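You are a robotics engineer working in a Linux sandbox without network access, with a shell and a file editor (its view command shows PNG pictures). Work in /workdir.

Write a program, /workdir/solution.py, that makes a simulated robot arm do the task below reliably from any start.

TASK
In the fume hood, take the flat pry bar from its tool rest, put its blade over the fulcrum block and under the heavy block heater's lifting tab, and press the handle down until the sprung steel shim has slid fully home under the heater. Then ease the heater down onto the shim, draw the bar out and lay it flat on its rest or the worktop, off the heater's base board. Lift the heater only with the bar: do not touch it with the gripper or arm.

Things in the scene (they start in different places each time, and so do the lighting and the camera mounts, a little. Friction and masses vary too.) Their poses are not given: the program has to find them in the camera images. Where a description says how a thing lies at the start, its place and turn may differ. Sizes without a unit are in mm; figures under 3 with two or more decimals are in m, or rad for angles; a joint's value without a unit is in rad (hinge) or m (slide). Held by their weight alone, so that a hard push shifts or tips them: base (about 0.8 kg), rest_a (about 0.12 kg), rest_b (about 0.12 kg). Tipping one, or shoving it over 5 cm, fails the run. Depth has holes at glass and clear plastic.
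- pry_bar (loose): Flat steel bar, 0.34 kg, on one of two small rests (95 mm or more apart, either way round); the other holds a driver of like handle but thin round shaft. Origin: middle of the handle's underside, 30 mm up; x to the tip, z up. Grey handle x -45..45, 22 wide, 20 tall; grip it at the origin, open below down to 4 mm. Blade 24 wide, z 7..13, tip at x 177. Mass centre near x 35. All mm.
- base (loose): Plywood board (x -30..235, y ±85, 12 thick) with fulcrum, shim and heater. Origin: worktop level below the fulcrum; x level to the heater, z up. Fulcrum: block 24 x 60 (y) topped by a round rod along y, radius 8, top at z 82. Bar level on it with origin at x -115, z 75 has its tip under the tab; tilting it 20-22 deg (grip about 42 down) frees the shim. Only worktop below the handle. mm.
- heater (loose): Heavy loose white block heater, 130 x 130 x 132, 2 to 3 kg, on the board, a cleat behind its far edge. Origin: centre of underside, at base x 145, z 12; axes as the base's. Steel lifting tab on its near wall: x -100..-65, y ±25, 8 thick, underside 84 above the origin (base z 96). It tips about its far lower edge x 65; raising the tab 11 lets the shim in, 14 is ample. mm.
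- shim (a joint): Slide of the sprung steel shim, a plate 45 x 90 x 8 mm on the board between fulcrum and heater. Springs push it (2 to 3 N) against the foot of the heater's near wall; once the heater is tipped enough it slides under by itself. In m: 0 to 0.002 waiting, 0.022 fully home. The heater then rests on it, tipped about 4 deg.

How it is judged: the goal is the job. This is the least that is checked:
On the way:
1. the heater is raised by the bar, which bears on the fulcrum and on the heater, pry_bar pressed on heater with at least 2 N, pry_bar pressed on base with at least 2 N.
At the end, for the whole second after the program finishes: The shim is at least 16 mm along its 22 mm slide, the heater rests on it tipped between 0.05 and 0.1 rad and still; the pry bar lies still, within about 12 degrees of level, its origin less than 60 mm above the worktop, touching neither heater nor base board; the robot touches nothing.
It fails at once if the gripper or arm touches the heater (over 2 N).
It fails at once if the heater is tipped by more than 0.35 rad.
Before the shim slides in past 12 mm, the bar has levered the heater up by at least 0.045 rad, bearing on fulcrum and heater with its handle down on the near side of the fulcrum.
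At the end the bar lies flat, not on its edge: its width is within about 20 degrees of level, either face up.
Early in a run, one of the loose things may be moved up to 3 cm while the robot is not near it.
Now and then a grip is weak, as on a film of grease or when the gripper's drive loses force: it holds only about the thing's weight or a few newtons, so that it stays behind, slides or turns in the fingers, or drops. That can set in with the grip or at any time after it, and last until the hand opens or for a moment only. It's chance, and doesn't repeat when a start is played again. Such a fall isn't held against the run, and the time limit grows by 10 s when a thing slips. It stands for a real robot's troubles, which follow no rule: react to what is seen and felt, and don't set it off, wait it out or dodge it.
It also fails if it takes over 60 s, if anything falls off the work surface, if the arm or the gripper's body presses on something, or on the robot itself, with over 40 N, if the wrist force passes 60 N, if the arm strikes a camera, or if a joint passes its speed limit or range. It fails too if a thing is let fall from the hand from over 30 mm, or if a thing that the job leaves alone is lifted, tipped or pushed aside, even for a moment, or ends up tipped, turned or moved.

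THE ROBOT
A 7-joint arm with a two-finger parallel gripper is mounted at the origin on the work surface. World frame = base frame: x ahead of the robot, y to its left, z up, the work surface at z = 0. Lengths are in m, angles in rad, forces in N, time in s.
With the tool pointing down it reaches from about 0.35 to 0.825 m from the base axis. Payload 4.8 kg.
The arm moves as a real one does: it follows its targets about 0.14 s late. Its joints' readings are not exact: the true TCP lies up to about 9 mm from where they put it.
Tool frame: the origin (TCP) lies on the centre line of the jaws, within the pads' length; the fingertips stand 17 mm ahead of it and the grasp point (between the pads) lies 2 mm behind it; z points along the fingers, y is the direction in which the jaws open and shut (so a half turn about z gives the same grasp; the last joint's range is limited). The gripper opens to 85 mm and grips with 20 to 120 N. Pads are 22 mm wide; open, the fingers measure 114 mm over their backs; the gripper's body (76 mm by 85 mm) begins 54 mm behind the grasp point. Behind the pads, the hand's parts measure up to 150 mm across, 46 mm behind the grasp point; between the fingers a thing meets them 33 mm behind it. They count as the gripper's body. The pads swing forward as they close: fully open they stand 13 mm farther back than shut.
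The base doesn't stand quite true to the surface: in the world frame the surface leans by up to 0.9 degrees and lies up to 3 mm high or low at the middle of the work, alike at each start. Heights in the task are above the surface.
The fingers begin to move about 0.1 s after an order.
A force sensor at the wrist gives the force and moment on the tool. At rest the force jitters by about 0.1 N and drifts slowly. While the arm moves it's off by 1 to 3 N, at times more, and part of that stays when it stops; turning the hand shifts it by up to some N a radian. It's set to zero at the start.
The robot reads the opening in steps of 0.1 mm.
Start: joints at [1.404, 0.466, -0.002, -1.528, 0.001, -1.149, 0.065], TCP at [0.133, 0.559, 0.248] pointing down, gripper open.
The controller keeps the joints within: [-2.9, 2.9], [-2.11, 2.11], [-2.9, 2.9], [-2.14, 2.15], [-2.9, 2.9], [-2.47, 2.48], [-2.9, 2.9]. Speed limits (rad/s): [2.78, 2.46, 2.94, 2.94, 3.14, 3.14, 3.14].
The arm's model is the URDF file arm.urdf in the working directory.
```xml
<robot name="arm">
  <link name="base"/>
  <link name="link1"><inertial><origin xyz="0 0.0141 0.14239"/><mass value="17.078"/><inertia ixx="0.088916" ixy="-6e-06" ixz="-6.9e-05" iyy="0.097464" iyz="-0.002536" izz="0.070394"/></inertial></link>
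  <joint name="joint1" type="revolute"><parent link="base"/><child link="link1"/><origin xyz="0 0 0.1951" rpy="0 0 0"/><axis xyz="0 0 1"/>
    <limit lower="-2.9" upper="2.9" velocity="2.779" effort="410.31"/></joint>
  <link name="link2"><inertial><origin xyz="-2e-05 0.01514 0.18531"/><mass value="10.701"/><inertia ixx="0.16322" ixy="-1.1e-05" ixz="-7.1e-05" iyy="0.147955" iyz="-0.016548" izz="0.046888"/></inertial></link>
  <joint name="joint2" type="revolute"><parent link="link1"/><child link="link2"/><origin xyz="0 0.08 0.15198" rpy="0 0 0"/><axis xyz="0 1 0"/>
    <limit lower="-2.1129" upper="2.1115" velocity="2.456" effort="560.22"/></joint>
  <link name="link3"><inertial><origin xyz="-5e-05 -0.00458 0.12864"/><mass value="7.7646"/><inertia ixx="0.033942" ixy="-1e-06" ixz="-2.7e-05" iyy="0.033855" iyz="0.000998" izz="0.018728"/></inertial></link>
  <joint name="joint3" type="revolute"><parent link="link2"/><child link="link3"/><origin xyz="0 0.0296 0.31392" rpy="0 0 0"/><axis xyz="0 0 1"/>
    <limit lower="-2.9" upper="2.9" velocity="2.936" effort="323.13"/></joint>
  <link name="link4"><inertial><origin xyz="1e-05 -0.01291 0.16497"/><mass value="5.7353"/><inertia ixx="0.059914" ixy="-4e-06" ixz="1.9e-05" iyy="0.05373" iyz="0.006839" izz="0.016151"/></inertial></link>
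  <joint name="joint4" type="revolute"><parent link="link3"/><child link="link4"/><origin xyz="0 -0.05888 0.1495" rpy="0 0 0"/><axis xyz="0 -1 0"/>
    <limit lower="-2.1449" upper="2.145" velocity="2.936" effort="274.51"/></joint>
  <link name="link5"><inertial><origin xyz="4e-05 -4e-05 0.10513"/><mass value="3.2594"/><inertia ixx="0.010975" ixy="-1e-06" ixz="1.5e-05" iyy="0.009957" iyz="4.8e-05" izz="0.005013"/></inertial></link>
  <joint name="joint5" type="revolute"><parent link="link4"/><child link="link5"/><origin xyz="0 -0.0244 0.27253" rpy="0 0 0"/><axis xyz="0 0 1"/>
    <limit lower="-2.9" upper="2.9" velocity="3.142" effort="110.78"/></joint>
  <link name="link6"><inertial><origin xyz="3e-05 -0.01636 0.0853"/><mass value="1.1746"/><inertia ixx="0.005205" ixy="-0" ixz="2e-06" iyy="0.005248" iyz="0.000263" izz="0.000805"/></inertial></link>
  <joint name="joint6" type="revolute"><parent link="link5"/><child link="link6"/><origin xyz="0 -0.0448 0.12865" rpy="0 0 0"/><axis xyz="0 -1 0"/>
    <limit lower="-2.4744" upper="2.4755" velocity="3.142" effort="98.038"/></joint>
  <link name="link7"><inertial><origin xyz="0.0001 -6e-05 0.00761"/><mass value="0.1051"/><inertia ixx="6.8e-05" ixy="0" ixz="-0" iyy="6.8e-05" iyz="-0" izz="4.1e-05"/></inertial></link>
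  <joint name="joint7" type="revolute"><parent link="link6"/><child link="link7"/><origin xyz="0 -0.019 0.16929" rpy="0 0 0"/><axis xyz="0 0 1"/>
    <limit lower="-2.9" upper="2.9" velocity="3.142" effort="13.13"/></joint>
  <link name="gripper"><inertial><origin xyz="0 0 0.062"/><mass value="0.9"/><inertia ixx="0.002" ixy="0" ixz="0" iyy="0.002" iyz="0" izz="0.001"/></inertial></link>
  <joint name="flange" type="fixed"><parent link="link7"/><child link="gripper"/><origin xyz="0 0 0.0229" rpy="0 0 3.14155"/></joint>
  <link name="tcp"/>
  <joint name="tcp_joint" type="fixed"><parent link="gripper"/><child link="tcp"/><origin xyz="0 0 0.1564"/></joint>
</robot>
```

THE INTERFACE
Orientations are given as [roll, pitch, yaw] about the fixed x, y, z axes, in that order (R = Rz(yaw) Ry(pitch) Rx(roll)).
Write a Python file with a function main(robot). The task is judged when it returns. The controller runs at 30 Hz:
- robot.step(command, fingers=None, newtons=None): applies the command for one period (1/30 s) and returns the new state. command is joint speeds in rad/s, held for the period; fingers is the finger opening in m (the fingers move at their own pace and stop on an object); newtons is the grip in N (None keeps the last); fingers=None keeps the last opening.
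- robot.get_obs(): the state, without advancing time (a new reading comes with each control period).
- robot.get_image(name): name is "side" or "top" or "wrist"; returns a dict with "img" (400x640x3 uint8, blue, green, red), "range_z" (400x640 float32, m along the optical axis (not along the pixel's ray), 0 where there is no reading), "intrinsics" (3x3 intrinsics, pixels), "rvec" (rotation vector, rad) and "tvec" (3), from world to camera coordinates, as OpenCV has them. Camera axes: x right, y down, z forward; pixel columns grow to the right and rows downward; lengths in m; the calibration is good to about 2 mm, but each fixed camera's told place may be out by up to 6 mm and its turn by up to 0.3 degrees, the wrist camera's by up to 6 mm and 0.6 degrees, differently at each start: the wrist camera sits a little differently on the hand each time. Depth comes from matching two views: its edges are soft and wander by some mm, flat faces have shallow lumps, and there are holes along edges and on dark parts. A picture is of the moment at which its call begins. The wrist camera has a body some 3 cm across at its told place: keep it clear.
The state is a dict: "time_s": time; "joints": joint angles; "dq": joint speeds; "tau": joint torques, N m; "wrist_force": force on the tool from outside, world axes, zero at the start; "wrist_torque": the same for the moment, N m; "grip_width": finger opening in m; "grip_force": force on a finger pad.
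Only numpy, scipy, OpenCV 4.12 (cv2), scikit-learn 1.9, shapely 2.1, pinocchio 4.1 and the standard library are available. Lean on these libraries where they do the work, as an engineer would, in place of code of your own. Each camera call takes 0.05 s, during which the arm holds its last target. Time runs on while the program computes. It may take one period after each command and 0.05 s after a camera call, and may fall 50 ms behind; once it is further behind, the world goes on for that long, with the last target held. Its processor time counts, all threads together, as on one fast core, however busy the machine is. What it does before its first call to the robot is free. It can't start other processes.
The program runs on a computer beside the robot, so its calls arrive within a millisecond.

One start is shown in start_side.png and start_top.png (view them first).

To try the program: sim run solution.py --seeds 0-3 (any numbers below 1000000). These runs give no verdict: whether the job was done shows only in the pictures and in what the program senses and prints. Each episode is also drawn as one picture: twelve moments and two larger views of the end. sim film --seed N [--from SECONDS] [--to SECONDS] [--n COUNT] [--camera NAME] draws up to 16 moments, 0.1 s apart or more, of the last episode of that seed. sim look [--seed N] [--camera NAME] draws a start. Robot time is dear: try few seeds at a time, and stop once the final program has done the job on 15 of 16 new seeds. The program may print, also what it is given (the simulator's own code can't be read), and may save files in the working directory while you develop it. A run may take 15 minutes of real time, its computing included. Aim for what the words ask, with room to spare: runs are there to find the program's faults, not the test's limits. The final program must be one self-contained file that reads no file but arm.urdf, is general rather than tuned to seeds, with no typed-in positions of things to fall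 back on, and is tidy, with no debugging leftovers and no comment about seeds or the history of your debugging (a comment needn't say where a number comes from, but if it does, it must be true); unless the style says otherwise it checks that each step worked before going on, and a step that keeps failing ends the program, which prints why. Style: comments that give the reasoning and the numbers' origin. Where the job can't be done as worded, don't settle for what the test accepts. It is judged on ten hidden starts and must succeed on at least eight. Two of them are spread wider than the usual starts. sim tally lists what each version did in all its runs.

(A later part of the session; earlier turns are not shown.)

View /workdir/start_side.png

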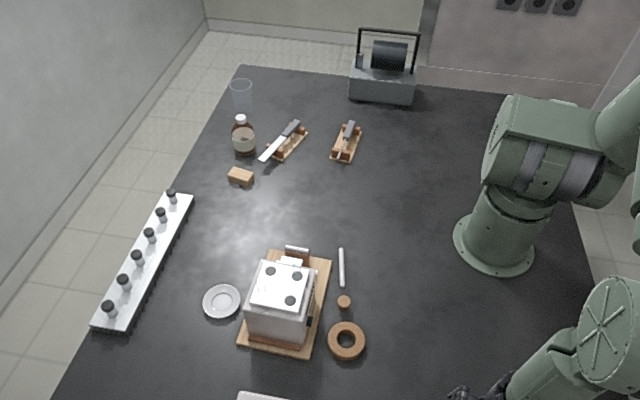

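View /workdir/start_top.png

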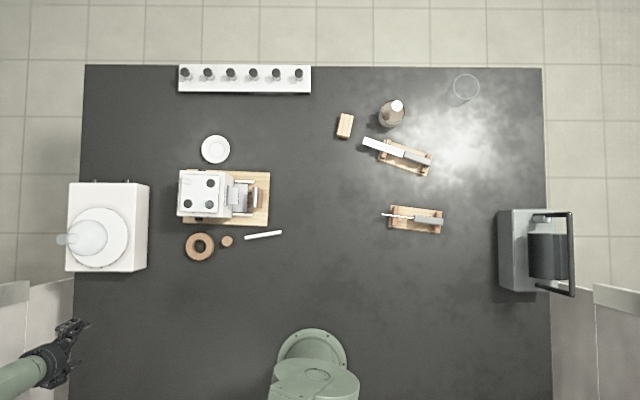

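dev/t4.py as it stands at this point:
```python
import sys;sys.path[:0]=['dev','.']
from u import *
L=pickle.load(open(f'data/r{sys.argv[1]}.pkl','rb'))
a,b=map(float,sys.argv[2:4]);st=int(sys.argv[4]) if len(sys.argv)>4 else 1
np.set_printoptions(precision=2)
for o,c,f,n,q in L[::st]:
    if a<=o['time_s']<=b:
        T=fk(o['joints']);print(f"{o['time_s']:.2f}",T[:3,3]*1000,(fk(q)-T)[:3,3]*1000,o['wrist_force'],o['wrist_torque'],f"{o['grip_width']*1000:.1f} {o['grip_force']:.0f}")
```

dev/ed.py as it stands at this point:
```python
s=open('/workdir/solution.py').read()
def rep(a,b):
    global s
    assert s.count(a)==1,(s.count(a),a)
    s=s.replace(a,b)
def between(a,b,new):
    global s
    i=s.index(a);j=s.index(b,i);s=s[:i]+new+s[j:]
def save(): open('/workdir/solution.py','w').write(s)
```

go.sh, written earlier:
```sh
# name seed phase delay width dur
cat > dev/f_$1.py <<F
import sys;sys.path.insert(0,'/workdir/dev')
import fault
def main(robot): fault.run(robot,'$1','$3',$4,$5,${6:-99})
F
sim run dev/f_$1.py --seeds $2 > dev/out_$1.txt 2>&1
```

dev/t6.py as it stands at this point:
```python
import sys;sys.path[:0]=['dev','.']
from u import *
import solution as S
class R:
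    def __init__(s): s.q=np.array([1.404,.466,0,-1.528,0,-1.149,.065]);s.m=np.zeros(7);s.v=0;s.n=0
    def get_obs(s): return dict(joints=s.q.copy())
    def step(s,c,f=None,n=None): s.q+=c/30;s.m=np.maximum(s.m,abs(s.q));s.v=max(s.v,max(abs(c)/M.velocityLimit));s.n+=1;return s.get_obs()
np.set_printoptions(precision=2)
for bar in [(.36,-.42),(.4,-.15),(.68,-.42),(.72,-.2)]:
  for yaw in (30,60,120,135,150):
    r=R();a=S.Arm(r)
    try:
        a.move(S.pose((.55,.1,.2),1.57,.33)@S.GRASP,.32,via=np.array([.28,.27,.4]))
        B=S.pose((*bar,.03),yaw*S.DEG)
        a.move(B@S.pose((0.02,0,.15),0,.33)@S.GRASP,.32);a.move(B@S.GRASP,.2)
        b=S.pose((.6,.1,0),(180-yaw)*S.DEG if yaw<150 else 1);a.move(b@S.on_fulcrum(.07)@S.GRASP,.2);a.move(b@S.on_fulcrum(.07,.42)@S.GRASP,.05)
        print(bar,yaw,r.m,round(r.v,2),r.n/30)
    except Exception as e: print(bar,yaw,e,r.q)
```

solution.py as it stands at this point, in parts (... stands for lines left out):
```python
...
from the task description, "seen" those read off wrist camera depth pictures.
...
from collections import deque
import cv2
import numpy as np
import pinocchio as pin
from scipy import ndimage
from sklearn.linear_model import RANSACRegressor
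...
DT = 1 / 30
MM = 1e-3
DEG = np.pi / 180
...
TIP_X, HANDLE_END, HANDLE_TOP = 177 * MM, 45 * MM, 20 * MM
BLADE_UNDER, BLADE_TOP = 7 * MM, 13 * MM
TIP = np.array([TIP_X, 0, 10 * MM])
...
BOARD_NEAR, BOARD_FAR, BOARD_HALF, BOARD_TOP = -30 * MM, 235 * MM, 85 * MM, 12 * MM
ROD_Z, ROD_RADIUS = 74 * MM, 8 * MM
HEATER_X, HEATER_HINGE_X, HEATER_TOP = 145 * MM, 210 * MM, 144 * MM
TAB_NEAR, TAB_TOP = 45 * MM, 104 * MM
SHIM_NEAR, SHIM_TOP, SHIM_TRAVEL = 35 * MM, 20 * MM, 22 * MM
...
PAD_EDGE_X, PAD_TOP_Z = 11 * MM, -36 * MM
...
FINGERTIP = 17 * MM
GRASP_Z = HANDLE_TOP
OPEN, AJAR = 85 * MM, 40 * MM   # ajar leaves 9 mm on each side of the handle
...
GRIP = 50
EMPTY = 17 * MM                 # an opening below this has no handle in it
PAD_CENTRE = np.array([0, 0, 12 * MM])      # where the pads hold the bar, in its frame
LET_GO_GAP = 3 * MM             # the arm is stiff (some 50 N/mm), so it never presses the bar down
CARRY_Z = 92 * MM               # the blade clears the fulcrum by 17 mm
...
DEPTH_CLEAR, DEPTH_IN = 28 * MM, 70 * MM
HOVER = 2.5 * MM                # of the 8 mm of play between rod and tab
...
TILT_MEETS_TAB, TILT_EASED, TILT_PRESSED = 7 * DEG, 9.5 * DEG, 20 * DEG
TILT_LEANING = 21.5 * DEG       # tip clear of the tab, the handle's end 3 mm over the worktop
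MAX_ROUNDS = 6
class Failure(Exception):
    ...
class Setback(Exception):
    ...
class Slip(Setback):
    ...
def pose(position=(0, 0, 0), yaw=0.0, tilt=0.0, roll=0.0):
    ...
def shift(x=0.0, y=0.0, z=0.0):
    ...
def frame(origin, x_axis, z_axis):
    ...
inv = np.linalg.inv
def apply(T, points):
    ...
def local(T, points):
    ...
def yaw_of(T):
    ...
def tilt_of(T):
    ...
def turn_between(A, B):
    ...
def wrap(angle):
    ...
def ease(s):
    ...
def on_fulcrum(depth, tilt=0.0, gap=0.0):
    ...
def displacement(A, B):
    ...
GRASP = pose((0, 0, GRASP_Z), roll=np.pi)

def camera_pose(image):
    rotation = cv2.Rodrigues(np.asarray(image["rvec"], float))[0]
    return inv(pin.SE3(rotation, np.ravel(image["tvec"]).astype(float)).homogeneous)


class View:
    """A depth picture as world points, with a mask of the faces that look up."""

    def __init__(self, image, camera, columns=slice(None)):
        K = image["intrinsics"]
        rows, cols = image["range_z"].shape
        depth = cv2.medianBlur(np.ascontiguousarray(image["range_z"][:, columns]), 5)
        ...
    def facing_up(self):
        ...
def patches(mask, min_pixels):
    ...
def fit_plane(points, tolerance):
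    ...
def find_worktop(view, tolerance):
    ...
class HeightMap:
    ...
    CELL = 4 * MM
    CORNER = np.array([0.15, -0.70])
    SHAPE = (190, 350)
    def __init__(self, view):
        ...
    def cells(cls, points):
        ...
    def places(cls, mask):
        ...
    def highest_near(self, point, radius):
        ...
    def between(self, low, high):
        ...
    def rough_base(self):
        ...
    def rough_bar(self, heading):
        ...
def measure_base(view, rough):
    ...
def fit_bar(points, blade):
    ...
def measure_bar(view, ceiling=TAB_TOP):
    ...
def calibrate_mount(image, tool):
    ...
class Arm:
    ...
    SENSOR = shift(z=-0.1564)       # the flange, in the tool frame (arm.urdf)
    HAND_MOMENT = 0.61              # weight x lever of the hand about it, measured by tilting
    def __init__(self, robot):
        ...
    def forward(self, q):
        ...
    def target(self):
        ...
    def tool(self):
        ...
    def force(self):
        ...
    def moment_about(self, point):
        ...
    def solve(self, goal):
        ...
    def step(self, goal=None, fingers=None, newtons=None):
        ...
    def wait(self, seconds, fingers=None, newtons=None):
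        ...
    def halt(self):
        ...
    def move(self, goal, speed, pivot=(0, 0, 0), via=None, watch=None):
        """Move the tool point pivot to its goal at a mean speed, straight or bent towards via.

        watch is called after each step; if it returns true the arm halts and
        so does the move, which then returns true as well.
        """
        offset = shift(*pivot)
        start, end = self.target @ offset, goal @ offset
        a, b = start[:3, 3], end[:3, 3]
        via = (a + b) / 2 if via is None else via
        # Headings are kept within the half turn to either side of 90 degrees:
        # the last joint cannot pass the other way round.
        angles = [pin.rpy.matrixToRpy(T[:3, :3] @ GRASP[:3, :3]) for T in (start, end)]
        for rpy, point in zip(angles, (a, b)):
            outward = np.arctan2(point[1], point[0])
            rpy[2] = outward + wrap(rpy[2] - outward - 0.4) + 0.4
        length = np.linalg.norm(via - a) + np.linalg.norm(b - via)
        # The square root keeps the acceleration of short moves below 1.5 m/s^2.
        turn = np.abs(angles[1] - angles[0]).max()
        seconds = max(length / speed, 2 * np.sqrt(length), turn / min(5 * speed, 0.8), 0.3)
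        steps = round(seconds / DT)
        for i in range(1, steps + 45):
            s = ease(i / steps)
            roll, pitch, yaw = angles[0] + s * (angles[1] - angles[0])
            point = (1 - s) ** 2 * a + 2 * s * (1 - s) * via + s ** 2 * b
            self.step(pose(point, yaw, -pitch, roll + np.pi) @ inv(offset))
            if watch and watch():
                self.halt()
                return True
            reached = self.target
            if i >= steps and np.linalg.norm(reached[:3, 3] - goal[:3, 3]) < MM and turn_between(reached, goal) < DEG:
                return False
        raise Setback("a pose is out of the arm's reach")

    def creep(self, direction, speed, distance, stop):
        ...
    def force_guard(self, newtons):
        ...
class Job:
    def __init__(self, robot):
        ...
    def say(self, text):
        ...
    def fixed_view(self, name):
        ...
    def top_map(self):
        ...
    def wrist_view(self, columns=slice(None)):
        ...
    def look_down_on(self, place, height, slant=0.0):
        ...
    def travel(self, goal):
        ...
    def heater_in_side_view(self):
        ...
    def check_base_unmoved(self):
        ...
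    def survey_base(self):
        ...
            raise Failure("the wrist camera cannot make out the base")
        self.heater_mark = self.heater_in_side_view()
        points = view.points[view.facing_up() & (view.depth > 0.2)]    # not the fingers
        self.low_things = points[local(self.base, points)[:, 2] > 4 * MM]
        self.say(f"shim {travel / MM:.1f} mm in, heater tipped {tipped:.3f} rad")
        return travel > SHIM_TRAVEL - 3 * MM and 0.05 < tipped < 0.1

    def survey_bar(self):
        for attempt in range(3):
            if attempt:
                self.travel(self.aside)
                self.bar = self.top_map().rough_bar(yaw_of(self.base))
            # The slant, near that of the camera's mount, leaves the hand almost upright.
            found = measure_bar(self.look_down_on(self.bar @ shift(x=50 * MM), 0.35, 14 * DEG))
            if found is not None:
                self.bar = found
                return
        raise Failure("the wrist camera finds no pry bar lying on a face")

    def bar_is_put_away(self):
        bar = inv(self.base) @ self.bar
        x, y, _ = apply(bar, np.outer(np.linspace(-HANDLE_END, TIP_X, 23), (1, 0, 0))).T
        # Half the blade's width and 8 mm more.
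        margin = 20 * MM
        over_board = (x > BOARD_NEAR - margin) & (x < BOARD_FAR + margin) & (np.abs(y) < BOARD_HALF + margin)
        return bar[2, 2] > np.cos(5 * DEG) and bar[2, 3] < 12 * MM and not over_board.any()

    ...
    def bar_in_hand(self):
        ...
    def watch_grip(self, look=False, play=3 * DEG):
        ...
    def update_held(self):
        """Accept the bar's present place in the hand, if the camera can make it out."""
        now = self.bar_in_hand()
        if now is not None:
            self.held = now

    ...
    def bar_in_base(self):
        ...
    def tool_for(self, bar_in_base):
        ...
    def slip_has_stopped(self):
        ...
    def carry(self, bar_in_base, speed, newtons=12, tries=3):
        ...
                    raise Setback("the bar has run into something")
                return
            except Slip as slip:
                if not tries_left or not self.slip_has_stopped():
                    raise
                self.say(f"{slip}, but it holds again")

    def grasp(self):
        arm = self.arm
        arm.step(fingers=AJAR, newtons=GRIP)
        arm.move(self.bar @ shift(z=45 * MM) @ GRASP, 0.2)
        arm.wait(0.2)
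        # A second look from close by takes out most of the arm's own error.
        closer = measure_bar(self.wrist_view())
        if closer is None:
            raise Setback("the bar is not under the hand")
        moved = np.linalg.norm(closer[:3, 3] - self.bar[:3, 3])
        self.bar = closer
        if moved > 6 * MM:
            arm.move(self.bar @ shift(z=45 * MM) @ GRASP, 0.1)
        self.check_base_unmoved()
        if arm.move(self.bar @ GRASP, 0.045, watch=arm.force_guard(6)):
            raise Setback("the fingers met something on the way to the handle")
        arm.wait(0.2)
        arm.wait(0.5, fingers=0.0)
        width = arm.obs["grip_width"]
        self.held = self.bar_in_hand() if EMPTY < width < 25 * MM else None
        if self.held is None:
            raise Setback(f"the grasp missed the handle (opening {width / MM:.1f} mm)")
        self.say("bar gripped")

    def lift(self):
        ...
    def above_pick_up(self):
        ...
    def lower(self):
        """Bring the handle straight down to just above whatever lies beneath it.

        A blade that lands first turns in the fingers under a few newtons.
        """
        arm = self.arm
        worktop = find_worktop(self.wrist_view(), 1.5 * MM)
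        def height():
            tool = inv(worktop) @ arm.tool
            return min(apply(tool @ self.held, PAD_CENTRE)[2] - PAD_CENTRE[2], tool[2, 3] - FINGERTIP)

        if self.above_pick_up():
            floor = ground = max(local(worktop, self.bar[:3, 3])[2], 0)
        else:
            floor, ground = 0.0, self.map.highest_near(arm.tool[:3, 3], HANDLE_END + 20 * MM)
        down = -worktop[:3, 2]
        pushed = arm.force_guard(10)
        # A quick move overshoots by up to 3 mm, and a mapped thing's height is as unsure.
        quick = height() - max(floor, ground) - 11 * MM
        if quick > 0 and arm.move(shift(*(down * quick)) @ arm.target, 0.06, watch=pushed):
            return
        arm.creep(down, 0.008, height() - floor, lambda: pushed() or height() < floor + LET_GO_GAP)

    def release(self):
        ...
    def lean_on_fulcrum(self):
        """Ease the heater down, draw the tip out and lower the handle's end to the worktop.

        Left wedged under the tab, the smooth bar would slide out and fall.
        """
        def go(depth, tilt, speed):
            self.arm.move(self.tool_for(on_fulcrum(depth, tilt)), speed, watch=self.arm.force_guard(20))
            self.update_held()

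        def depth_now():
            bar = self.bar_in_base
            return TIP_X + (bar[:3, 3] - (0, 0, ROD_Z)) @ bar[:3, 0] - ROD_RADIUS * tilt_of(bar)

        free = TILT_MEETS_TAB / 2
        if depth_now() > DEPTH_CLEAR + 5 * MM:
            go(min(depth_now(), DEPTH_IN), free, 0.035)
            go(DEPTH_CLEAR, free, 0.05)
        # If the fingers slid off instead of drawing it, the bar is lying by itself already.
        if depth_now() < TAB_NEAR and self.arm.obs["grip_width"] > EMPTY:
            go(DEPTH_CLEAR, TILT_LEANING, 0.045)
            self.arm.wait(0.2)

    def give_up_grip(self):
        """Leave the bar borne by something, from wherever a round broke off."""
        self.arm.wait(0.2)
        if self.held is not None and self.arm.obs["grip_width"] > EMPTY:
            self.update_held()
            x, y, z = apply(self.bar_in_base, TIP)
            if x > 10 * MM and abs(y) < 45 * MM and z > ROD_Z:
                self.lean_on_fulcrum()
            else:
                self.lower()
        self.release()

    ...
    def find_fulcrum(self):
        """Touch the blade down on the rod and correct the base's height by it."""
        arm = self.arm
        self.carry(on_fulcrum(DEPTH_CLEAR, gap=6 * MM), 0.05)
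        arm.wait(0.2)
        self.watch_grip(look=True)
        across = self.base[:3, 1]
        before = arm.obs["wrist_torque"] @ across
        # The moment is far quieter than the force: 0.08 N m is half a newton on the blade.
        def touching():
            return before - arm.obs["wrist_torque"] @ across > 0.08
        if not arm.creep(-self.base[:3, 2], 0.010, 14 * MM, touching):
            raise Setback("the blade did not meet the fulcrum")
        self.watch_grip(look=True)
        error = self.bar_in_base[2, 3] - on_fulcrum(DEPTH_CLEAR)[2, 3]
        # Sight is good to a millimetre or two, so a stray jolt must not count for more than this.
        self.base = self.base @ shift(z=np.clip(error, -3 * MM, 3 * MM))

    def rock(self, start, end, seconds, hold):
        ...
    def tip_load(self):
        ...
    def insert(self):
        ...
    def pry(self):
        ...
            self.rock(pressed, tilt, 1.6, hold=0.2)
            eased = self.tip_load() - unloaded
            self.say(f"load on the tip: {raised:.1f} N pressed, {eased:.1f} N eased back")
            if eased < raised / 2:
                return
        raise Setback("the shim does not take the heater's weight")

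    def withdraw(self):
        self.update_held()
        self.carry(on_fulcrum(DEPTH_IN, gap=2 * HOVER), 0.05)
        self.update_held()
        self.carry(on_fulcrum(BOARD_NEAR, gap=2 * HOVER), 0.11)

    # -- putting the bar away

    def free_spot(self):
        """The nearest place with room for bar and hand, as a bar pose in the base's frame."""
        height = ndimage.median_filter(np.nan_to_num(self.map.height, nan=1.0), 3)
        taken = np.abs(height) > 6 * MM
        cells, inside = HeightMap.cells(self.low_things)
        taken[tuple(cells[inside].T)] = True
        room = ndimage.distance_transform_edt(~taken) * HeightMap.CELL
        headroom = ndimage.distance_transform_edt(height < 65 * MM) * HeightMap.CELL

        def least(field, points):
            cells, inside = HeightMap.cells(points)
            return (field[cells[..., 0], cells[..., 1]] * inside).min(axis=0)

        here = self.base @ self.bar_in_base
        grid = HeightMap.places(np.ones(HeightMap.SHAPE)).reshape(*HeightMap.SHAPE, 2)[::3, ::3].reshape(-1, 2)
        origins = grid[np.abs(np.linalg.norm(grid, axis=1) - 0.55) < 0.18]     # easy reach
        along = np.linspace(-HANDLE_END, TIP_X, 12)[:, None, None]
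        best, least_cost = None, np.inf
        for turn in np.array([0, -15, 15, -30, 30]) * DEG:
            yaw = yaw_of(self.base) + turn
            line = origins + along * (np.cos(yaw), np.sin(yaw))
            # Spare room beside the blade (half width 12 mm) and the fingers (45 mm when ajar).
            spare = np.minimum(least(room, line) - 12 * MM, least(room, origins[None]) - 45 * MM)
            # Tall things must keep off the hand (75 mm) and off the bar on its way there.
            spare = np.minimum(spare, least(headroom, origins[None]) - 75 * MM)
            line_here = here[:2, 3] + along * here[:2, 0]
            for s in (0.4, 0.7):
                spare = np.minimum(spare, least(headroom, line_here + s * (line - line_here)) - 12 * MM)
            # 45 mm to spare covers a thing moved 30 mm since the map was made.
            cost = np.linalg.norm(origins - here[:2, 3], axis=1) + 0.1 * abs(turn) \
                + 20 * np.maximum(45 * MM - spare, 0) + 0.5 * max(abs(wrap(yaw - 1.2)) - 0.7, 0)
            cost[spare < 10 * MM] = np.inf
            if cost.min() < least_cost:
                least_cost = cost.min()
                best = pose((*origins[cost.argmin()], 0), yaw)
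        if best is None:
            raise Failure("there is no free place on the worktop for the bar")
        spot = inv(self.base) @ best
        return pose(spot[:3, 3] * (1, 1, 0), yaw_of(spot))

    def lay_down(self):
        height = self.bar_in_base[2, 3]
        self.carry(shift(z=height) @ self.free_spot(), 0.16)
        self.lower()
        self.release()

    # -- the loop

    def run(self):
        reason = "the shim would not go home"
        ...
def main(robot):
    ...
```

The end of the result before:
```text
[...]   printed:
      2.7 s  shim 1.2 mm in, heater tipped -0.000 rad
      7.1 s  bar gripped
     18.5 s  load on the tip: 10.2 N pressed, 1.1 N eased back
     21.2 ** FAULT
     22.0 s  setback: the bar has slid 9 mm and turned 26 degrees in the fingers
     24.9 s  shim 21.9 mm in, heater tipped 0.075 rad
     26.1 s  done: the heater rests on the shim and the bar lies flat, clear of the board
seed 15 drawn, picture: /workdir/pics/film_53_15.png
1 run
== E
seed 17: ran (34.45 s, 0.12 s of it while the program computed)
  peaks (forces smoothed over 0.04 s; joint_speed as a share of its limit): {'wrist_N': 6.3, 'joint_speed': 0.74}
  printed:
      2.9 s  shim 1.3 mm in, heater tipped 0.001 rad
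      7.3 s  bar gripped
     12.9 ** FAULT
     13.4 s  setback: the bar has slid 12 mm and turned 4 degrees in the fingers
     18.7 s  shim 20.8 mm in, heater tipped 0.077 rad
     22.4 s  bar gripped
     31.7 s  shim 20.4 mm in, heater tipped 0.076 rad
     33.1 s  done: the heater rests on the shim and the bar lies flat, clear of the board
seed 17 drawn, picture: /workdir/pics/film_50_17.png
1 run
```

```bash
cd /workdir; sim film --seed 17 --from 12.8 --to 18.3 --n 16 --camera wrist; python dev/t4.py E 12.8 17.2 3; echo; python dev/t4.py H 21.2 23.4 2
```

```bash
cd /workdir; sleep 25; ls -t pics | head -2; cp pics/$(ls -t pics | head -1) m.png
```

View /workdir/m.png

```text
picture: /workdir/pics/part_3_17.png
12.89 [443.36 -71.3   98.95] [-0.77 -0.16 -1.41] [-0.28 -0.4  -2.93] [-0.16  0.01  0.  ] 20.8 49
13.04 [443.85 -69.16  98.16] [-1.5  -2.65 -1.98] [ 0.82  0.31 -2.38] [-0.08 -0.06 -0.01] 20.8 49
13.14 [443.41 -69.65  96.81] [-1.35 -2.73 -2.52] [ 0.58 -0.12 -1.58] [-0.   -0.05 -0.02] 22.0 1
13.29 [442.57 -71.75  94.75] [-0.65 -0.96 -2.73] [0.04 0.8  1.07] [ 0.12 -0.    0.  ] 22.0 1
13.39 [442.62 -72.55  93.34] [-0.78 -0.16 -4.12] [-0.74  0.03  1.44] [0.02 0.16 0.03] 22.0 1
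13.54 [442.52 -73.08  90.27] [-0.69  0.37 -1.05] [-0.32  1.74  3.48] [ 0.32 -0.02  0.03] 22.0 2
13.64 [442.44 -73.71  89.94] [-0.61  1.   -0.72] [-0.34  1.29  2.43] [0.2  0.   0.03] 22.0 2
13.79 [442.48 -73.67  89.93] [-0.57  0.64  1.2 ] [-0.84 -0.34  2.28] [-0.1   0.12  0.02] 22.0 2
13.89 [442.53 -71.97  90.35] [-0.4  -1.95  6.07] [-0.94 -1.26 -1.52] [-0.34  0.11  0.06] 22.0 2
13.99 [440.99 -72.52  93.42] [ 1.21 -1.72  4.91] [ 0.06  0.39 -2.45] [-0.09 -0.01 -0.01] 22.0 1
14.14 [439.89 -72.12  96.79] [ 2.19 -2.69  1.54] [ 0.3  -0.57 -1.34] [-0.18 -0.02 -0.  ] 22.0 1
14.24 [440.81 -72.39  97.41] [ 0.55 -5.58  0.91] [-0.59  0.3  -0.22] [-0.01  0.06  0.  ] 22.0 0
14.34 [442.07 -73.73  98.31] [ -2.12 -10.56  -0.02] [0.42 0.57 0.04] [ 0.02 -0.02  0.02] 22.0 0
14.44 [441.82 -79.65  99.15] [ -3.77 -13.1   -0.89] [0.27 0.52 0.3 ] [ 0.   -0.02  0.01] 22.0 0
14.54 [440.09 -88.81  99.85] [ -4.03 -12.75  -1.62] [-0.22 -0.49 -0.23] [ 0.02 -0.01 -0.01] 22.0 0
14.64 [437.89 -98.54 100.12] [ -3.44 -10.21  -1.93] [ 1.09 -0.17  0.34] [-0.02  0.    0.02] 22.0 0
14.74 [ 435.66 -106.79   99.65] [-2.17 -6.2  -1.48] [ 0.29  0.24 -0.18] [-0.04 -0.    0.02] 22.0 0
14.84 [ 433.93 -112.11   98.86] [-0.72 -2.13 -0.69] [-0.12 -0.21  0.1 ] [-0.04 -0.01  0.  ] 22.0 0
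14.99 [ 433.09 -114.26   98.27] [ 0.12  0.   -0.14] [-0.14  0.12  0.12] [-0.02 -0.03  0.01] 22.0 0
15.09 [ 433.11 -114.28   98.28] [ 0.09  0.06 -0.76] [0.09 0.23 0.22] [-0.01 -0.02  0.01] 22.0 0
15.19 [ 432.78 -115.5    98.28] [ 0.42  1.4  -2.48] [0.1  0.87 0.24] [ 0.02 -0.03  0.01] 22.0 0
15.29 [ 432.34 -117.84   97.48] [ 0.84  3.94 -4.75] [-0.49 -0.39  0.59] [-0.05 -0.01 -0.  ] 22.0 0
15.39 [ 433.65 -115.78   94.42] [-0.49  2.18 -6.04] [ 0.02 -0.11  0.04] [ 0.   -0.02 -0.01] 22.0 0
15.49 [ 435.12 -115.28   90.71] [-1.99  2.04 -7.74] [-0.93 -1.84  4.83] [-0.4   0.21  0.03] 22.0 2
15.59 [ 436.91 -116.12   86.8 ] [-3.8   3.29 -9.88] [-0.86 -0.37  5.01] [-0.11  0.16  0.02] 22.0 2
15.69 [ 438.15 -116.54   82.11] [ -5.06   4.13 -11.41] [-0.64 -1.33  4.95] [-0.19  0.11  0.03] 22.0 2
15.79 [ 437.89 -116.47   76.23] [ -4.84   4.46 -11.42] [0.59 0.24 5.06] [ 0.1  -0.03  0.01] 22.0 2
15.89 [ 436.68 -116.18   69.63] [-3.65  4.51 -9.92] [0.47 0.16 3.43] [-0.04 -0.02 -0.  ] 22.0 2
15.99 [ 434.75 -115.92   63.22] [-1.74  4.51 -7.45] [ 0.24 -0.63  3.1 ] [-0.25  0.02  0.01] 22.0 2
16.09 [ 433.06 -115.56   57.89] [-0.06  4.33 -4.73] [-0.09 -1.6   1.7 ] [-0.36  0.1   0.05] 22.0 1
16.19 [ 432.87 -115.17   54.42] [ 0.12  4.03 -2.57] [-0.87 -2.22  2.01] [-0.59  0.14  0.06] 22.0 1
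16.29 [ 433.15 -114.26   52.49] [-0.16  3.14 -0.98] [-1.04 -3.92  1.79] [-0.81  0.19  0.08] 22.0 1
16.44 [ 433.44 -112.59   51.93] [-0.45  1.47 -0.43] [-0.49 -3.77  2.2 ] [-0.85  0.19  0.09] 22.0 1
16.54 [ 433.5  -112.23   52.03] [-0.51  1.11 -0.53] [-0.57 -3.53  2.17] [-0.79  0.16  0.06] 22.0 1
16.64 [ 433.5  -112.06   52.07] [-0.5   0.94 -0.56] [-0.69 -3.94  2.16] [-0.88  0.19  0.07] 22.0 1
16.74 [ 433.55 -111.92   52.11] [-0.55  0.8  -0.6 ] [-0.02 -3.12  2.1 ] [-0.75  0.11  0.06] 30.4 1
16.84 [ 433.53 -111.86   52.12] [-0.53  0.75 -0.62] [-0.31 -3.11  2.09] [-0.72  0.13  0.08] 39.9 1
16.94 [ 433.68 -111.53   52.09] [-0.68  0.42 -0.59] [-0.25 -3.21  2.26] [-0.76  0.17  0.11] 40.1 1
17.04 [ 433.72 -111.43   52.08] [-0.74  0.24  0.28] [-0.42 -3.32  2.13] [-0.77  0.18  0.1 ] 40.1 1
17.14 [ 433.17 -110.79   52.27] [-0.31 -1.23  9.95] [-0.37 -3.07  1.25] [-0.71  0.12  0.08] 40.1 1

21.21 [396.37 -62.99 100.01] [14.52 -6.43 -1.38] [ 1.06 -0.97 -2.42] [-0.05 -0.06  0.  ] 20.8 49
21.27 [403.67 -66.1   99.22] [20.18 -9.41 -1.03] [-0.46  0.6  -2.91] [ 0.    0.07 -0.  ] 20.8 49
21.34 [411.92 -70.37  98.69] [ 25.96 -11.64  -0.97] [-2.31  0.53 -2.53] [0.09 0.11 0.04] 21.9 2
21.46 [432.59 -80.33  98.11] [19.9  -8.35 -0.87] [ 0.09 -1.13 -6.06] [-0.15  0.13  0.08] 22.0 5
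21.52 [442.12 -85.03  97.41] [ 25.06 -10.24  -0.66] [-0.39  0.81 -1.36] [ 0.05  0.02 -0.  ] 22.0 1
21.59 [452.54 -90.02  96.99] [ 28.86 -11.55  -0.71] [-1.07  0.73 -2.94] [0.08 0.08 0.01] 22.0 2
21.71 [ 475.83 -100.49   96.32] [ 5.57 -1.07 -0.03] [ 2.28 -1.56 -2.  ] [-0.05 -0.2   0.01] 22.0 1
21.77 [ 482.66 -104.06   94.94] [-1.27  2.49  1.35] [ 2.05 -1.03 -2.64] [-0.08 -0.24  0.  ] 22.0 1
21.89 [ 482.07 -104.36   93.93] [-0.68  2.79  2.36] [-0.49  0.14 -0.14] [ 0.   -0.01  0.01] 21.9 0
21.96 [ 482.3  -104.18   94.61] [-0.9   2.62  1.68] [-0.32  0.24 -0.08] [ 0.01 -0.03  0.01] 21.9 0
22.07 [ 483.2  -103.72   96.48] [-1.81  2.15 -0.19] [ 0.39 -0.16  0.57] [ 0.03 -0.02 -0.01] 21.9 0
22.14 [ 483.76 -103.17   97.4 ] [-2.37  1.6  -1.12] [ 0.1  -0.55  0.09] [ 0.03 -0.02  0.  ] 21.9 0
22.21 [ 484.14 -102.6    97.95] [-2.74  1.03 -1.66] [-0.06 -0.72  0.47] [ 0.03 -0.03  0.01] 21.9 0
22.38 [ 483.71 -101.84   97.9 ] [-2.33  0.28 -2.14] [ 0.45 -0.24  0.8 ] [ 0.04 -0.03 -0.01] 21.9 0
22.44 [ 482.61 -101.61   97.35] [-1.25  0.06 -2.13] [ 0.66 -0.42  0.76] [ 0.01 -0.01 -0.  ] 21.9 0
22.51 [ 481.52 -100.49   96.42] [-0.17 -1.06 -1.73] [ 0.55 -0.39  0.83] [ 0.03 -0.02 -0.  ] 21.9 0
22.57 [480.7  -98.66  95.47] [ 0.64 -2.88 -1.32] [ 0.72 -0.48  0.18] [ 0.02 -0.02 -0.01] 21.9 0
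22.64 [480.91 -97.67  94.78] [-0.32 -0.23  0.31] [-0.1  -0.43 -0.15] [ 0.05 -0.03  0.01] 21.9 0
22.71 [481.04 -97.36  94.59] [-0.44 -0.54  0.5 ] [-0.3  -0.24  0.07] [ 0.03 -0.02  0.01] 21.9 0
22.77 [480.93 -96.69  95.04] [-0.33 -1.21  0.05] [0.   0.06 0.1 ] [ 0.02 -0.03  0.  ] 21.9 0
22.84 [481.31 -96.25  95.76] [-0.72 -1.65 -0.67] [-0.06  0.24  0.82] [ 0.04 -0.03  0.01] 30.2 0
22.91 [481.57 -96.42  96.34] [-0.97 -1.48 -1.25] [ 0.21 -0.17  0.78] [ 0.03 -0.03  0.  ] 39.3 0
22.98 [481.51 -96.76  96.43] [-0.91 -1.14 -1.34] [0.15 0.01 0.65] [ 0.02 -0.02 -0.01] 40.1 0
23.04 [481.45 -97.07  96.45] [-0.85 -0.83 -1.36] [0.07 0.17 0.44] [ 0.02 -0.02 -0.  ] 40.1 0
23.11 [481.4  -97.23  96.45] [-0.8  -0.66 -1.22] [ 0.16 -0.07  0.48] [ 0.02 -0.02  0.  ] 40.1 0
23.18 [481.38 -97.56  96.47] [-0.74 -0.34  1.84] [ 0.31 -0.16  0.36] [ 0.03 -0.01 -0.01] 40.1 0
23.24 [481.12 -98.4   96.55] [-0.37  0.46 10.9 ] [-0.05 -0.16 -0.07] [ 0.03 -0.02  0.  ] 40.1 0
23.31 [480.5  -99.76  98.22] [ 0.45  1.78 24.62] [ 0.83 -0.55 -1.19] [-0.05 -0.12  0.01] 40.1 0
23.38 [475.91 -98.94 103.59] [ 5.3   0.9  38.79] [-0.64  0.99 -2.2 ] [ 0.04 -0.03  0.  ] 40.1 0
```

```text
part_3_17.png
film_52_12.png
```

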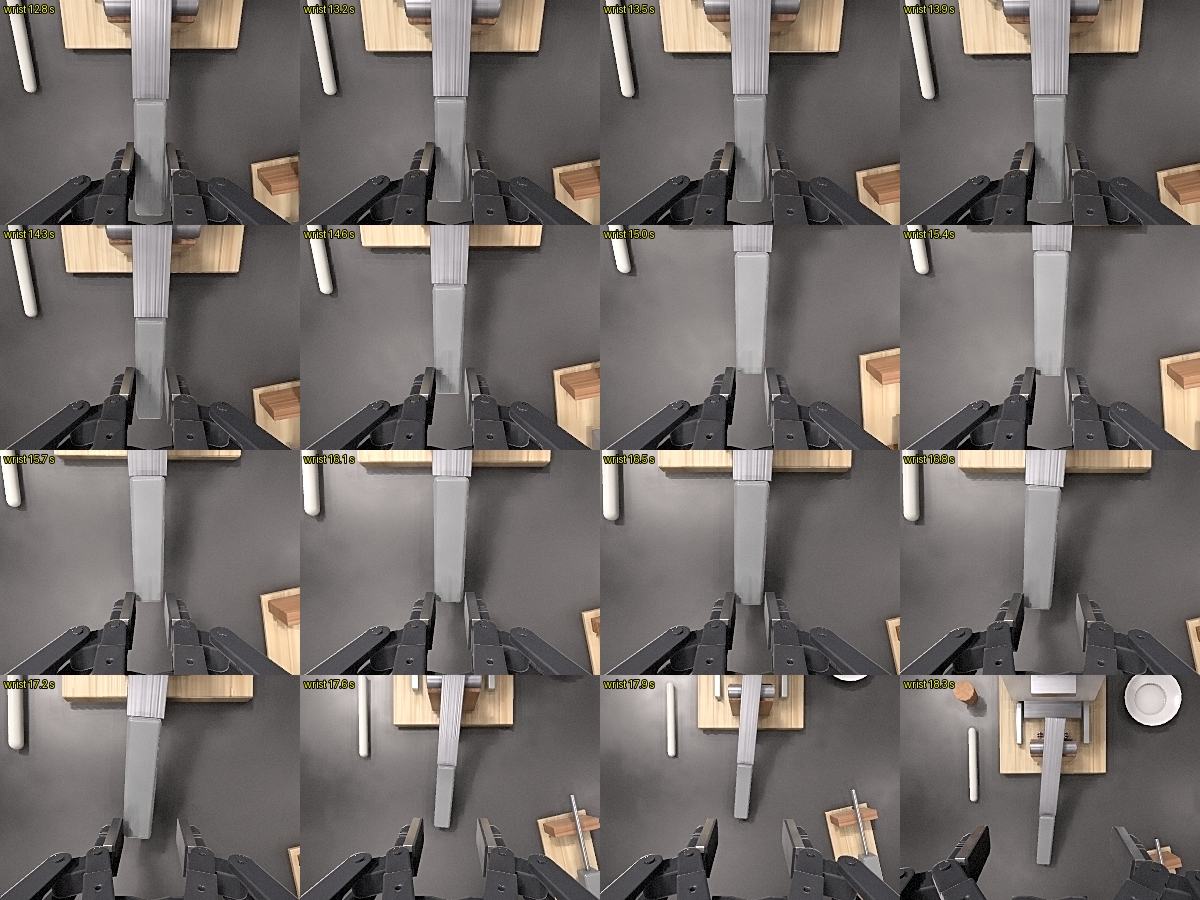

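```bash
cd /workdir; python - <<'E'
import sys,re;sys.path.insert(0,'dev')
import ed
from ed import *
rep('''        """Accept the bar's present place in the hand, if the camera can make it out."""
        now = self.bar_in_hand()
        if now is not None:
            self.held = now
''','''        """Accept the bar's present place in the hand; returns whether the camera could make it out."""
        now = self.bar_in_hand()
        if now is not None:
            self.held = now
        return now is not None
''')
rep('''            self.update_held()

        def depth_now''','''            return self.update_held()

        def depth_now''')
between('''        free = TILT_MEETS_TAB / 2''','''    def give_up_grip''','''        if depth_now() > DEPTH_CLEAR + 5 * MM:
            free = TILT_MEETS_TAB / 2
            go(min(depth_now(), DEPTH_IN), free, 0.035)
            seen = go(DEPTH_CLEAR, free, 0.05)
            if not seen or depth_now() > TAB_NEAR - 5 * MM:
                return      # the fingers slid along it instead, so the bar is lying by itself already
        go(DEPTH_CLEAR, TILT_LEANING, 0.045)
        self.arm.wait(0.2)

''')
rep('''    def lay_down(self):
        height = self.bar_in_base[2, 3]
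        self.carry(shift(z=height) @ self.free_spot(), 0.16)''','''    def lay_down(self):
        over_board = apply(self.bar_in_base, TIP)[0] - BOARD_NEAR
        if over_board > 5 * MM:     # swing aside only once the tip is well away from the heater
            self.carry(shift(x=-over_board) @ self.bar_in_base, 0.11)
        self.carry(shift(z=self.bar_in_base[2, 3]) @ self.free_spot(), 0.16)''')
rep('''    def withdraw(self):
        self.update_held()''','''    def withdraw(self):
        """Lift the blade off the rod and draw it straight back."""
        # The bar turns a little in the fingers both under the load and as it lets up.
        self.update_held()''')
rep('''            cost = np.linalg.norm(origins - here[:2, 3], axis=1) + 0.1 * abs(turn) \\
                + 20 * np.maximum(45 * MM - spare, 0) + 0.5 * max(abs(wrap(yaw - 1.2)) - 0.7, 0)
            cost[spare < 10 * MM] = np.inf''','''            cost = np.linalg.norm(origins - here[:2, 3], axis=1) + 0.1 * abs(turn) \\
                + 20 * np.maximum(45 * MM - spare, 0)
            # The last joint (range 2.9) has to make up the heading's turn from the outward direction.
            wrist_turn = np.abs(wrap(yaw - np.arctan2(origins[:, 1], origins[:, 0])))
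            cost[(spare < 10 * MM) | (wrist_turn > 2.6)] = np.inf''')
rep("- 0.55) < 0.18]     # easy reach","- 0.56) < 0.16]     # well within reach")
rep('''        # Headings are kept within the half turn to either side of 90 degrees:
        # the last joint cannot pass the other way round.''','''        # The last joint cannot turn through the heading that points back at the arm's
        # base, so headings count from the outward one. The elbow adds 0.4 on the left.''')
rep('''    def grasp(self):
''','''    def grasp(self):
        """Take the bar by the middle of its handle, however it is tilted."""
''')
rep('''        worktop = find_worktop(self.wrist_view(), 1.5 * MM)
        def height():''','''        worktop = find_worktop(self.wrist_view(), 1.5 * MM)

        def height():''')
rep('''        # The moment is far quieter than the force: 0.08 N m is half a newton on the blade.
        def touching():
            return before - arm.obs["wrist_torque"] @ across > 0.08
''','''
        def touching():
            # The moment is far quieter than the force: 0.08 N m is half a newton on the blade.
            return before - arm.obs["wrist_torque"] @ across > 0.08

''')
rep('''    def survey_bar(self):
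''','''    def survey_bar(self):
        """Measure the bar where it was last known to be, or else where the top camera finds it."""
''')
rep('''    def bar_is_put_away(self):
''','''    def bar_is_put_away(self):
        """Whether the bar lies flat on the worktop with no part of it over the board."""
''')
rep('''    """A depth picture as world points, with a mask of the faces that look up."""''','''    """A depth picture as points in the frame that the camera's pose is given in."""''')
ed.save()
E
sed -n 350,660p solution.py; python - <<'E'
import sys;sys.path[:0]=['dev','.']
exec(open('dev/t6.py').read().split('for bar in')[0])
for az in (-50,-20,0,25):
  for rad in (.40,.72):
    for yaw in (50,90,125):
        if abs(yaw-az)*S.DEG>2.6: continue
        r=R();a=S.Arm(r)
        try:
            a.move(S.pose((.55,.1,.2),1.57,.33)@S.GRASP,.32,via=np.array([.28,.27,.4]))
            B=S.pose((rad*np.cos(az*S.DEG),rad*np.sin(az*S.DEG),0),yaw*S.DEG)
            a.move(B@S.shift(z=.08)@S.GRASP,.16);a.move(B@S.GRASP,.1);a.move(B@S.shift(z=.18)@S.GRASP,.2)
            a.move(S.pose((.55,.1,.2),1.57,.33)@S.GRASP,.32);a.move(B@S.pose((.06,0,.2),0,.09)@S.GRASP,.32)
        except Exception as e: print(az,rad,yaw,e,r.q)
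E
```

```bash
cd /workdir; cat > dev/f_M.py <<'E'
import sys;sys.path.insert(0,'/workdir')
import numpy as np, solution as S
def main(robot):
    # pretend the base was seen to move at the check over the fulcrum
    orig=S.Job.check_base_unmoved;n=[0]
    def chk(self):
        n[0]+=1
        if n[0]==3: self.heater_mark=self.heater_mark+.02
        orig(self)
    S.Job.check_base_unmoved=chk;S.main(robot)
E
bash dev/go.sh E 17 pry 0.3 .02197 & sim run dev/f_M.py --seeds 13 > dev/out_M.txt 2>&1 & bash dev/go.sh D 19 insert 1.0 .02196 0.25 & wait; for n in E M D; do echo == $n; cat dev/out_$n.txt; done
```

```text
            (0, y0, z0), np.array([1, sideways, rise]), np.array([-rise, -bank, 1]))
        blade = top @ shift(x=HANDLE_END + 30 * MM)
    return top @ shift(z=-BLADE_TOP)


def measure_bar(view, ceiling=TAB_TOP):
    """The pose of a bar that lies either face up, or None.

    The ceiling keeps the ledges on top of the heater from passing for a blade.
    """
    points = view.points[view.valid]
    for patch in patches(view.facing_up(), 800):
        face = view.points[patch][::3].astype(float)
        centre = face.mean(axis=0)
        variances, axes = np.linalg.eigh(np.cov(face.T))
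        # Sides of the rectangle that has these variances; the soft edges are missing.
        _, width, length = np.sqrt(12 * np.abs(variances))
        if not (14 * MM < width < 28 * MM and 35 * MM < length < 150 * MM):
            continue
        if centre[2] > ceiling:
            continue
        around = points[np.linalg.norm(points - centre.astype(np.float32), axis=1) < 0.17]
        for direction in (1, -1):
            bar = fit_bar(around, frame(centre, direction * axes[:, 2], np.sign(axes[2, 0]) * axes[:, 0]))
            if bar is not None:
                return bar
    return None


def calibrate_mount(image, tool):
    """The wrist camera's pose on the hand, corrected by the sight of the open pads."""
    mount = inv(tool) @ camera_pose(image)
    view = View(image, mount)
    x, y, z = view.points[view.valid & (view.depth < 0.19)].T
    corners = []
    for side in (1, -1):
        pad = (np.abs(side * y - OPEN / 2) < 14 * MM) & (z > -25 * MM) & (z < -5 * MM)
        inner = pad & (np.abs(x) < 4 * MM)
        if inner.sum() < 30:
            raise Failure("the wrist camera does not show the fingers")
        face = np.median(y[inner])
        out = side * (y - face)
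        edge = np.median(x[pad & (out > 2 * MM) & (out < 6 * MM)])
        upper = (out > 0) & (out < 4 * MM) & (x > edge - 8 * MM) & (x < edge - 2 * MM) \
            & (np.abs(z - PAD_TOP_Z) < 9 * MM)
        corners.append((edge, face, np.percentile(z[upper], 10)))
    return shift(*(np.array([PAD_EDGE_X, 0, PAD_TOP_Z]) - np.mean(corners, axis=0))) @ mount


# ------------------------------------------------------------------ motion

class Arm:
    """Cartesian moves on top of the joint speed interface."""
    SENSOR = shift(z=-0.1564)       # the flange, in the tool frame (arm.urdf)
    HAND_MOMENT = 0.61              # weight x lever of the hand about it, measured by tilting

    def __init__(self, robot):
        self.model = pin.buildModelFromUrdf("arm.urdf")
        self.data = self.model.createData()
        self.tcp = self.model.getFrameId("tcp")
        self.limit = self.model.upperPositionLimit - 0.04
        self.robot = robot
        self.obs = robot.get_obs()
        self.q = np.array(self.obs["joints"], float)    # the controller's target

    def forward(self, q):
        pin.framesForwardKinematics(self.model, self.data, np.asarray(q, float))
        return self.data.oMf[self.tcp].homogeneous.copy()

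    @property
    def target(self):
        return self.forward(self.q)

    @property
    def tool(self):
        return self.forward(self.obs["joints"])

    @property
    def force(self):
        return np.array(self.obs["wrist_force"])

    def moment_about(self, point):
        """The outside moment on the tool, less that of the hand's own weight."""
        tool = self.tool
        own = self.HAND_MOMENT * np.cross(tool[:3, 2], [0, 0, -1])
        return self.obs["wrist_torque"] - own + np.cross((tool @ self.SENSOR)[:3, 3] - point, self.force)

    def solve(self, goal):
        """Joints near the present target that reach goal.

        Joints near a limit are made costly, so that the spare seventh freedom
        takes over; otherwise it slowly brings the elbow upright.
        """
        q = self.q.copy()
        weight = np.diag(np.clip((self.limit - np.abs(q)) / 0.35, 0.01, 1) ** 2)
        drift = np.zeros(7)
        drift[2] = -0.01 * q[2]
        drift -= 0.05 * np.sign(q) * np.maximum(np.abs(q) - self.limit + 0.3, 0)
        for _ in range(3):
            now = self.forward(q)
            error = np.r_[goal[:3, 3] - now[:3, 3], pin.log3(goal[:3, :3] @ now[:3, :3].T)]
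            J = pin.computeFrameJacobian(self.model, self.data, q, self.tcp, pin.LOCAL_WORLD_ALIGNED)
            q += drift + weight @ J.T @ np.linalg.solve(J @ weight @ J.T + 1e-6 * np.eye(6), error - J @ drift)
            q = np.clip(q, -self.limit, self.limit)
            drift = np.zeros(7)
        return q

    def step(self, goal=None, fingers=None, newtons=None):
        speed = np.zeros(7) if goal is None else (self.solve(goal) - self.q) / DT
        speed /= max(1, np.max(np.abs(speed) / (0.75 * self.model.velocityLimit)))
        self.q += speed * DT
        self.obs = self.robot.step(speed, fingers, newtons)

    def wait(self, seconds, fingers=None, newtons=None):
        for _ in range(round(seconds / DT)):
            self.step(None, fingers, newtons)

    def halt(self):
        """Take back the lead that the target has over the arm."""
        here = self.tool
        self.step(here)
        self.step(here)

    def move(self, goal, speed, pivot=(0, 0, 0), via=None, watch=None):
        """Move the tool point pivot to its goal at a mean speed, straight or bent towards via.

        watch is called after each step; if it returns true the arm halts and
        so does the move, which then returns true as well.
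        """
        offset = shift(*pivot)
        start, end = self.target @ offset, goal @ offset
        a, b = start[:3, 3], end[:3, 3]
        via = (a + b) / 2 if via is None else via
        # The last joint cannot turn through the heading that points back at the arm's
        # base, so headings count from the outward one. The elbow adds 0.4 on the left.
        angles = [pin.rpy.matrixToRpy(T[:3, :3] @ GRASP[:3, :3]) for T in (start, end)]
        for rpy, point in zip(angles, (a, b)):
            outward = np.arctan2(point[1], point[0])
            rpy[2] = outward + wrap(rpy[2] - outward - 0.4) + 0.4
        length = np.linalg.norm(via - a) + np.linalg.norm(b - via)
        # The square root keeps the acceleration of short moves below 1.5 m/s^2.
        turn = np.abs(angles[1] - angles[0]).max()
        seconds = max(length / speed, 2 * np.sqrt(length), turn / min(5 * speed, 0.8), 0.3)
        steps = round(seconds / DT)
        for i in range(1, steps + 45):
            s = ease(i / steps)
            roll, pitch, yaw = angles[0] + s * (angles[1] - angles[0])
            point = (1 - s) ** 2 * a + 2 * s * (1 - s) * via + s ** 2 * b
            self.step(pose(point, yaw, -pitch, roll + np.pi) @ inv(offset))
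            if watch and watch():
                self.halt()
                return True
            reached = self.target
            if i >= steps and np.linalg.norm(reached[:3, 3] - goal[:3, 3]) < MM and turn_between(reached, goal) < DEG:
                return False
        raise Setback("a pose is out of the arm's reach")

    def creep(self, direction, speed, distance, stop):
        """Move at a steady speed until stop() is true; returns whether it was."""
        start = self.target
        for gone in np.arange(1, distance / speed / DT + 1) * speed * DT:
            self.step(shift(*(direction * min(gone, distance))) @ start)
            if stop():
                self.halt()
                return True
        return False

    def force_guard(self, newtons):
        """A watch that is true once the wrist force has changed by this much, other than by letting up."""
        before = self.force
        return lambda: (np.linalg.norm(self.force - before) > newtons
                        and np.linalg.norm(self.force) > np.linalg.norm(before))


# ----------------------------------------------------------------- the job

class Job:
    def __init__(self, robot):
        self.arm = Arm(robot)
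        self.robot = robot
        self.aside = self.arm.target    # the start pose, out of the top camera's way
        self.mount = calibrate_mount(robot.get_image("wrist"), self.arm.tool)
        self.map = self.top_map()
        self.base = self.map.rough_base()
        self.bar = self.map.rough_bar(yaw_of(self.base))    # its last known pose
        self.held = None            # the bar's pose in the tool frame, while gripped
        self.heater_mark = None     # the heater as the side camera last saw it
        self.low_things = None      # points on whatever lies around the base
        self.lead = np.zeros(3)     # of the target over the wanted place, while prying
        self.steps_unseen = 0

    def say(self, text):
        print(f"{self.arm.obs['time_s']:5.1f} s  {text}")

    # -- looking

    def fixed_view(self, name):
        image = self.robot.get_image(name)
        return View(image, camera_pose(image))

    def top_map(self):
        return HeightMap(self.fixed_view("top"))

    def wrist_view(self, columns=slice(None)):
        tool = self.arm.tool
        return View(self.robot.get_image("wrist"), tool @ self.mount, columns)

    def look_down_on(self, place, height, slant=0.0):
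        """The wrist view of place, its x axis up the picture, from above and slant beyond it."""
        camera = pose(place[:3, 3] * (1, 1, 0), yaw_of(place), -slant) @ pose((0, 0, height), -np.pi / 2, roll=np.pi)
        goal = camera @ inv(self.mount)
        self.arm.step(fingers=OPEN)
        self.travel(goal)
        self.arm.wait(0.25)
        return self.wrist_view()

    def travel(self, goal):
        """Move the empty hand. From or to the side it swings high and close in, past the tall things there."""
        a, b = self.arm.target[:3, 3], goal[:3, 3]
        to_or_from_side = min(np.linalg.norm(p - self.aside[:3, 3]) for p in (a, b)) < 0.05
        via = np.r_[0.4 * (a + b)[:2], 0.42] if to_or_from_side else None
        self.arm.move(goal, 0.32, via=via)

    def heater_in_side_view(self):
        """Centre of the heater's upper part; only changes of it mean anything."""
        view = self.fixed_view("side")
        x, y, z = points = local(self.base, view.points[view.valid]).T
        upper = (np.hypot(x - HEATER_X, y) < 0.125) & (z > 0.115) & (z < 0.170)
        return points[:2, upper].mean(axis=1) if upper.sum() > 200 else None

    def check_base_unmoved(self):
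        now = self.heater_in_side_view()
        if now is not None and self.heater_mark is not None:
            moved = np.linalg.norm(now - self.heater_mark)
            if moved > 4 * MM:
                raise Setback(f"the base has moved by {moved / MM:.0f} mm")

    def survey_base(self):
        """Measure the base; returns whether the heater rests on a shim that is home."""
        for _ in range(3):
            view = self.look_down_on(self.base, 0.35)
            found = measure_base(view, self.base)
            if found is None:
                self.travel(self.aside)
                self.base = self.top_map().rough_base()
                continue
            rough = self.base
            self.base, travel, tipped = found
            # A look from far off the middle is repeated: the tab would hide the shim.
            if np.linalg.norm(self.base[:2, 3] - rough[:2, 3]) < 20 * MM:
                break
        else:
            raise Failure("the wrist camera cannot make out the base")
        self.heater_mark = self.heater_in_side_view()
        points = view.points[view.facing_up() & (view.depth > 0.2)]    # not the fingers
        self.low_things = points[local(self.base, points)[:, 2] > 4 * MM]
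        self.say(f"shim {travel / MM:.1f} mm in, heater tipped {tipped:.3f} rad")
        return travel > SHIM_TRAVEL - 3 * MM and 0.05 < tipped < 0.1

    def survey_bar(self):
        """Measure the bar where it was last known to be, or else where the top camera finds it."""
        for attempt in range(3):
            if attempt:
                self.travel(self.aside)
                self.bar = self.top_map().rough_bar(yaw_of(self.base))
            # The slant, near that of the camera's mount, leaves the hand almost upright.
            found = measure_bar(self.look_down_on(self.bar @ shift(x=50 * MM), 0.35, 14 * DEG))
            if found is not None:
                self.bar = found
                return
        raise Failure("the wrist camera finds no pry bar lying on a face")

    def bar_is_put_away(self):
        """Whether the bar lies flat on the worktop with no part of it over the board."""
        bar = inv(self.base) @ self.bar
        x, y, _ = apply(bar, np.outer(np.linspace(-HANDLE_END, TIP_X, 23), (1, 0, 0))).T
        # Half the blade's width and 8 mm more.
        margin = 20 * MM
        over_board = (x > BOARD_NEAR - margin) & (x < BOARD_FAR + margin) & (np.abs(y) < BOARD_HALF + margin)
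        return bar[2, 2] > np.cos(5 * DEG) and bar[2, 3] < 12 * MM and not over_board.any()

    # -- holding the bar

    def bar_in_hand(self):
        tool = self.arm.tool
        bar = measure_bar(self.wrist_view(slice(240, 400)), np.inf)     # the columns that the bar can fill
        return None if bar is None else inv(tool) @ bar

    def watch_grip(self, look=False, play=3 * DEG):
        """Raise Slip if the grip feels wrong or, at a look every sixth step, the bar has moved."""
        if self.arm.obs["grip_width"] < EMPTY:
            raise Slip("the bar has left the fingers")
        if self.arm.obs["grip_force"] < GRIP / 3:
            raise Slip("the grip has lost its force")
        self.steps_unseen += 1
        if look or self.steps_unseen >= 6:
            self.steps_unseen = 0
            now = self.bar_in_hand()
            if now is None:
                raise Slip("the bar is no longer where it was held")
            slid, turned = displacement(now, self.held)
            if slid > 3 * MM or turned > play:
                raise Slip(f"the bar has slid {slid / MM:.0f} mm and turned {turned / DEG:.0f} degrees in the fingers")

    def update_held(self):
        """Accept the bar's present place in the hand; returns whether the camera could make it out."""
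        now = self.bar_in_hand()
        if now is not None:
            self.held = now
        return now is not None
```

```text
== E
seed 17: ran (42.72 s, 0.12 s of it while the program computed)
  peaks (forces smoothed over 0.04 s; joint_speed as a share of its limit): {'wrist_N': 13.53, 'joint_speed': 0.74}
  printed:
      3.0 s  shim 0.8 mm in, heater tipped 0.001 rad
      7.4 s  bar gripped
     13.7 ** FAULT
     14.2 s  setback: the bar has slid 11 mm and turned 5 degrees in the fingers
     17.8 s  shim 3.0 mm in, heater tipped 0.001 rad
     21.3 s  bar gripped
     31.8 s  load on the tip: 10.8 N pressed, 0.6 N eased back
     40.0 s  shim 21.5 mm in, heater tipped 0.077 rad
     41.4 s  done: the heater rests on the shim and the bar lies flat, clear of the board
seed 17 drawn, picture: /workdir/pics/film_54_17.png
1 run
== M
seed 13: ran (43.69 s, 0.09 s of it while the program computed)
  peaks (forces smoothed over 0.04 s; joint_speed as a share of its limit): {'wrist_N': 26.79, 'joint_speed': 0.57}
  printed:
      2.8 s  shim 0.8 mm in, heater tipped 0.002 rad
      7.5 s  bar gripped
     12.5 s  setback: the base has moved by 28 mm
     18.0 s  shim 0.7 mm in, heater tipped 0.003 rad
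     22.1 s  bar gripped
     32.8 s  load on the tip: 7.9 N pressed, -0.1 N eased back
     41.0 s  shim 21.7 mm in, heater tipped 0.078 rad
     42.3 s  done: the heater rests on the shim and the bar lies flat, clear of the board
seed 13 drawn, picture: /workdir/pics/film_55_13.png
1 run
== D
seed 19: ran (40.33 s, 0.37 s of it while the program computed)
  peaks (forces smoothed over 0.04 s; joint_speed as a share of its limit): {'wrist_N': 17.6, 'joint_speed': 0.69}
  printed:
      2.9 s  shim 1.1 mm in, heater tipped 0.001 rad
      7.5 s  bar gripped
      9.6 ** FAULT
     10.4 s  setback: the bar has slid 82 mm and turned 13 degrees in the fingers
     13.0 s  shim 0.6 mm in, heater tipped 0.001 rad
     17.4 s  bar gripped
     28.9 s  load on the tip: 10.0 N pressed, -0.2 N eased back
     37.6 s  shim 20.7 mm in, heater tipped 0.076 rad
     38.9 s  done: the heater rests on the shim and the bar lies flat, clear of the board
seed 19 drawn, picture: /workdir/pics/film_56_19.png
1 run
```

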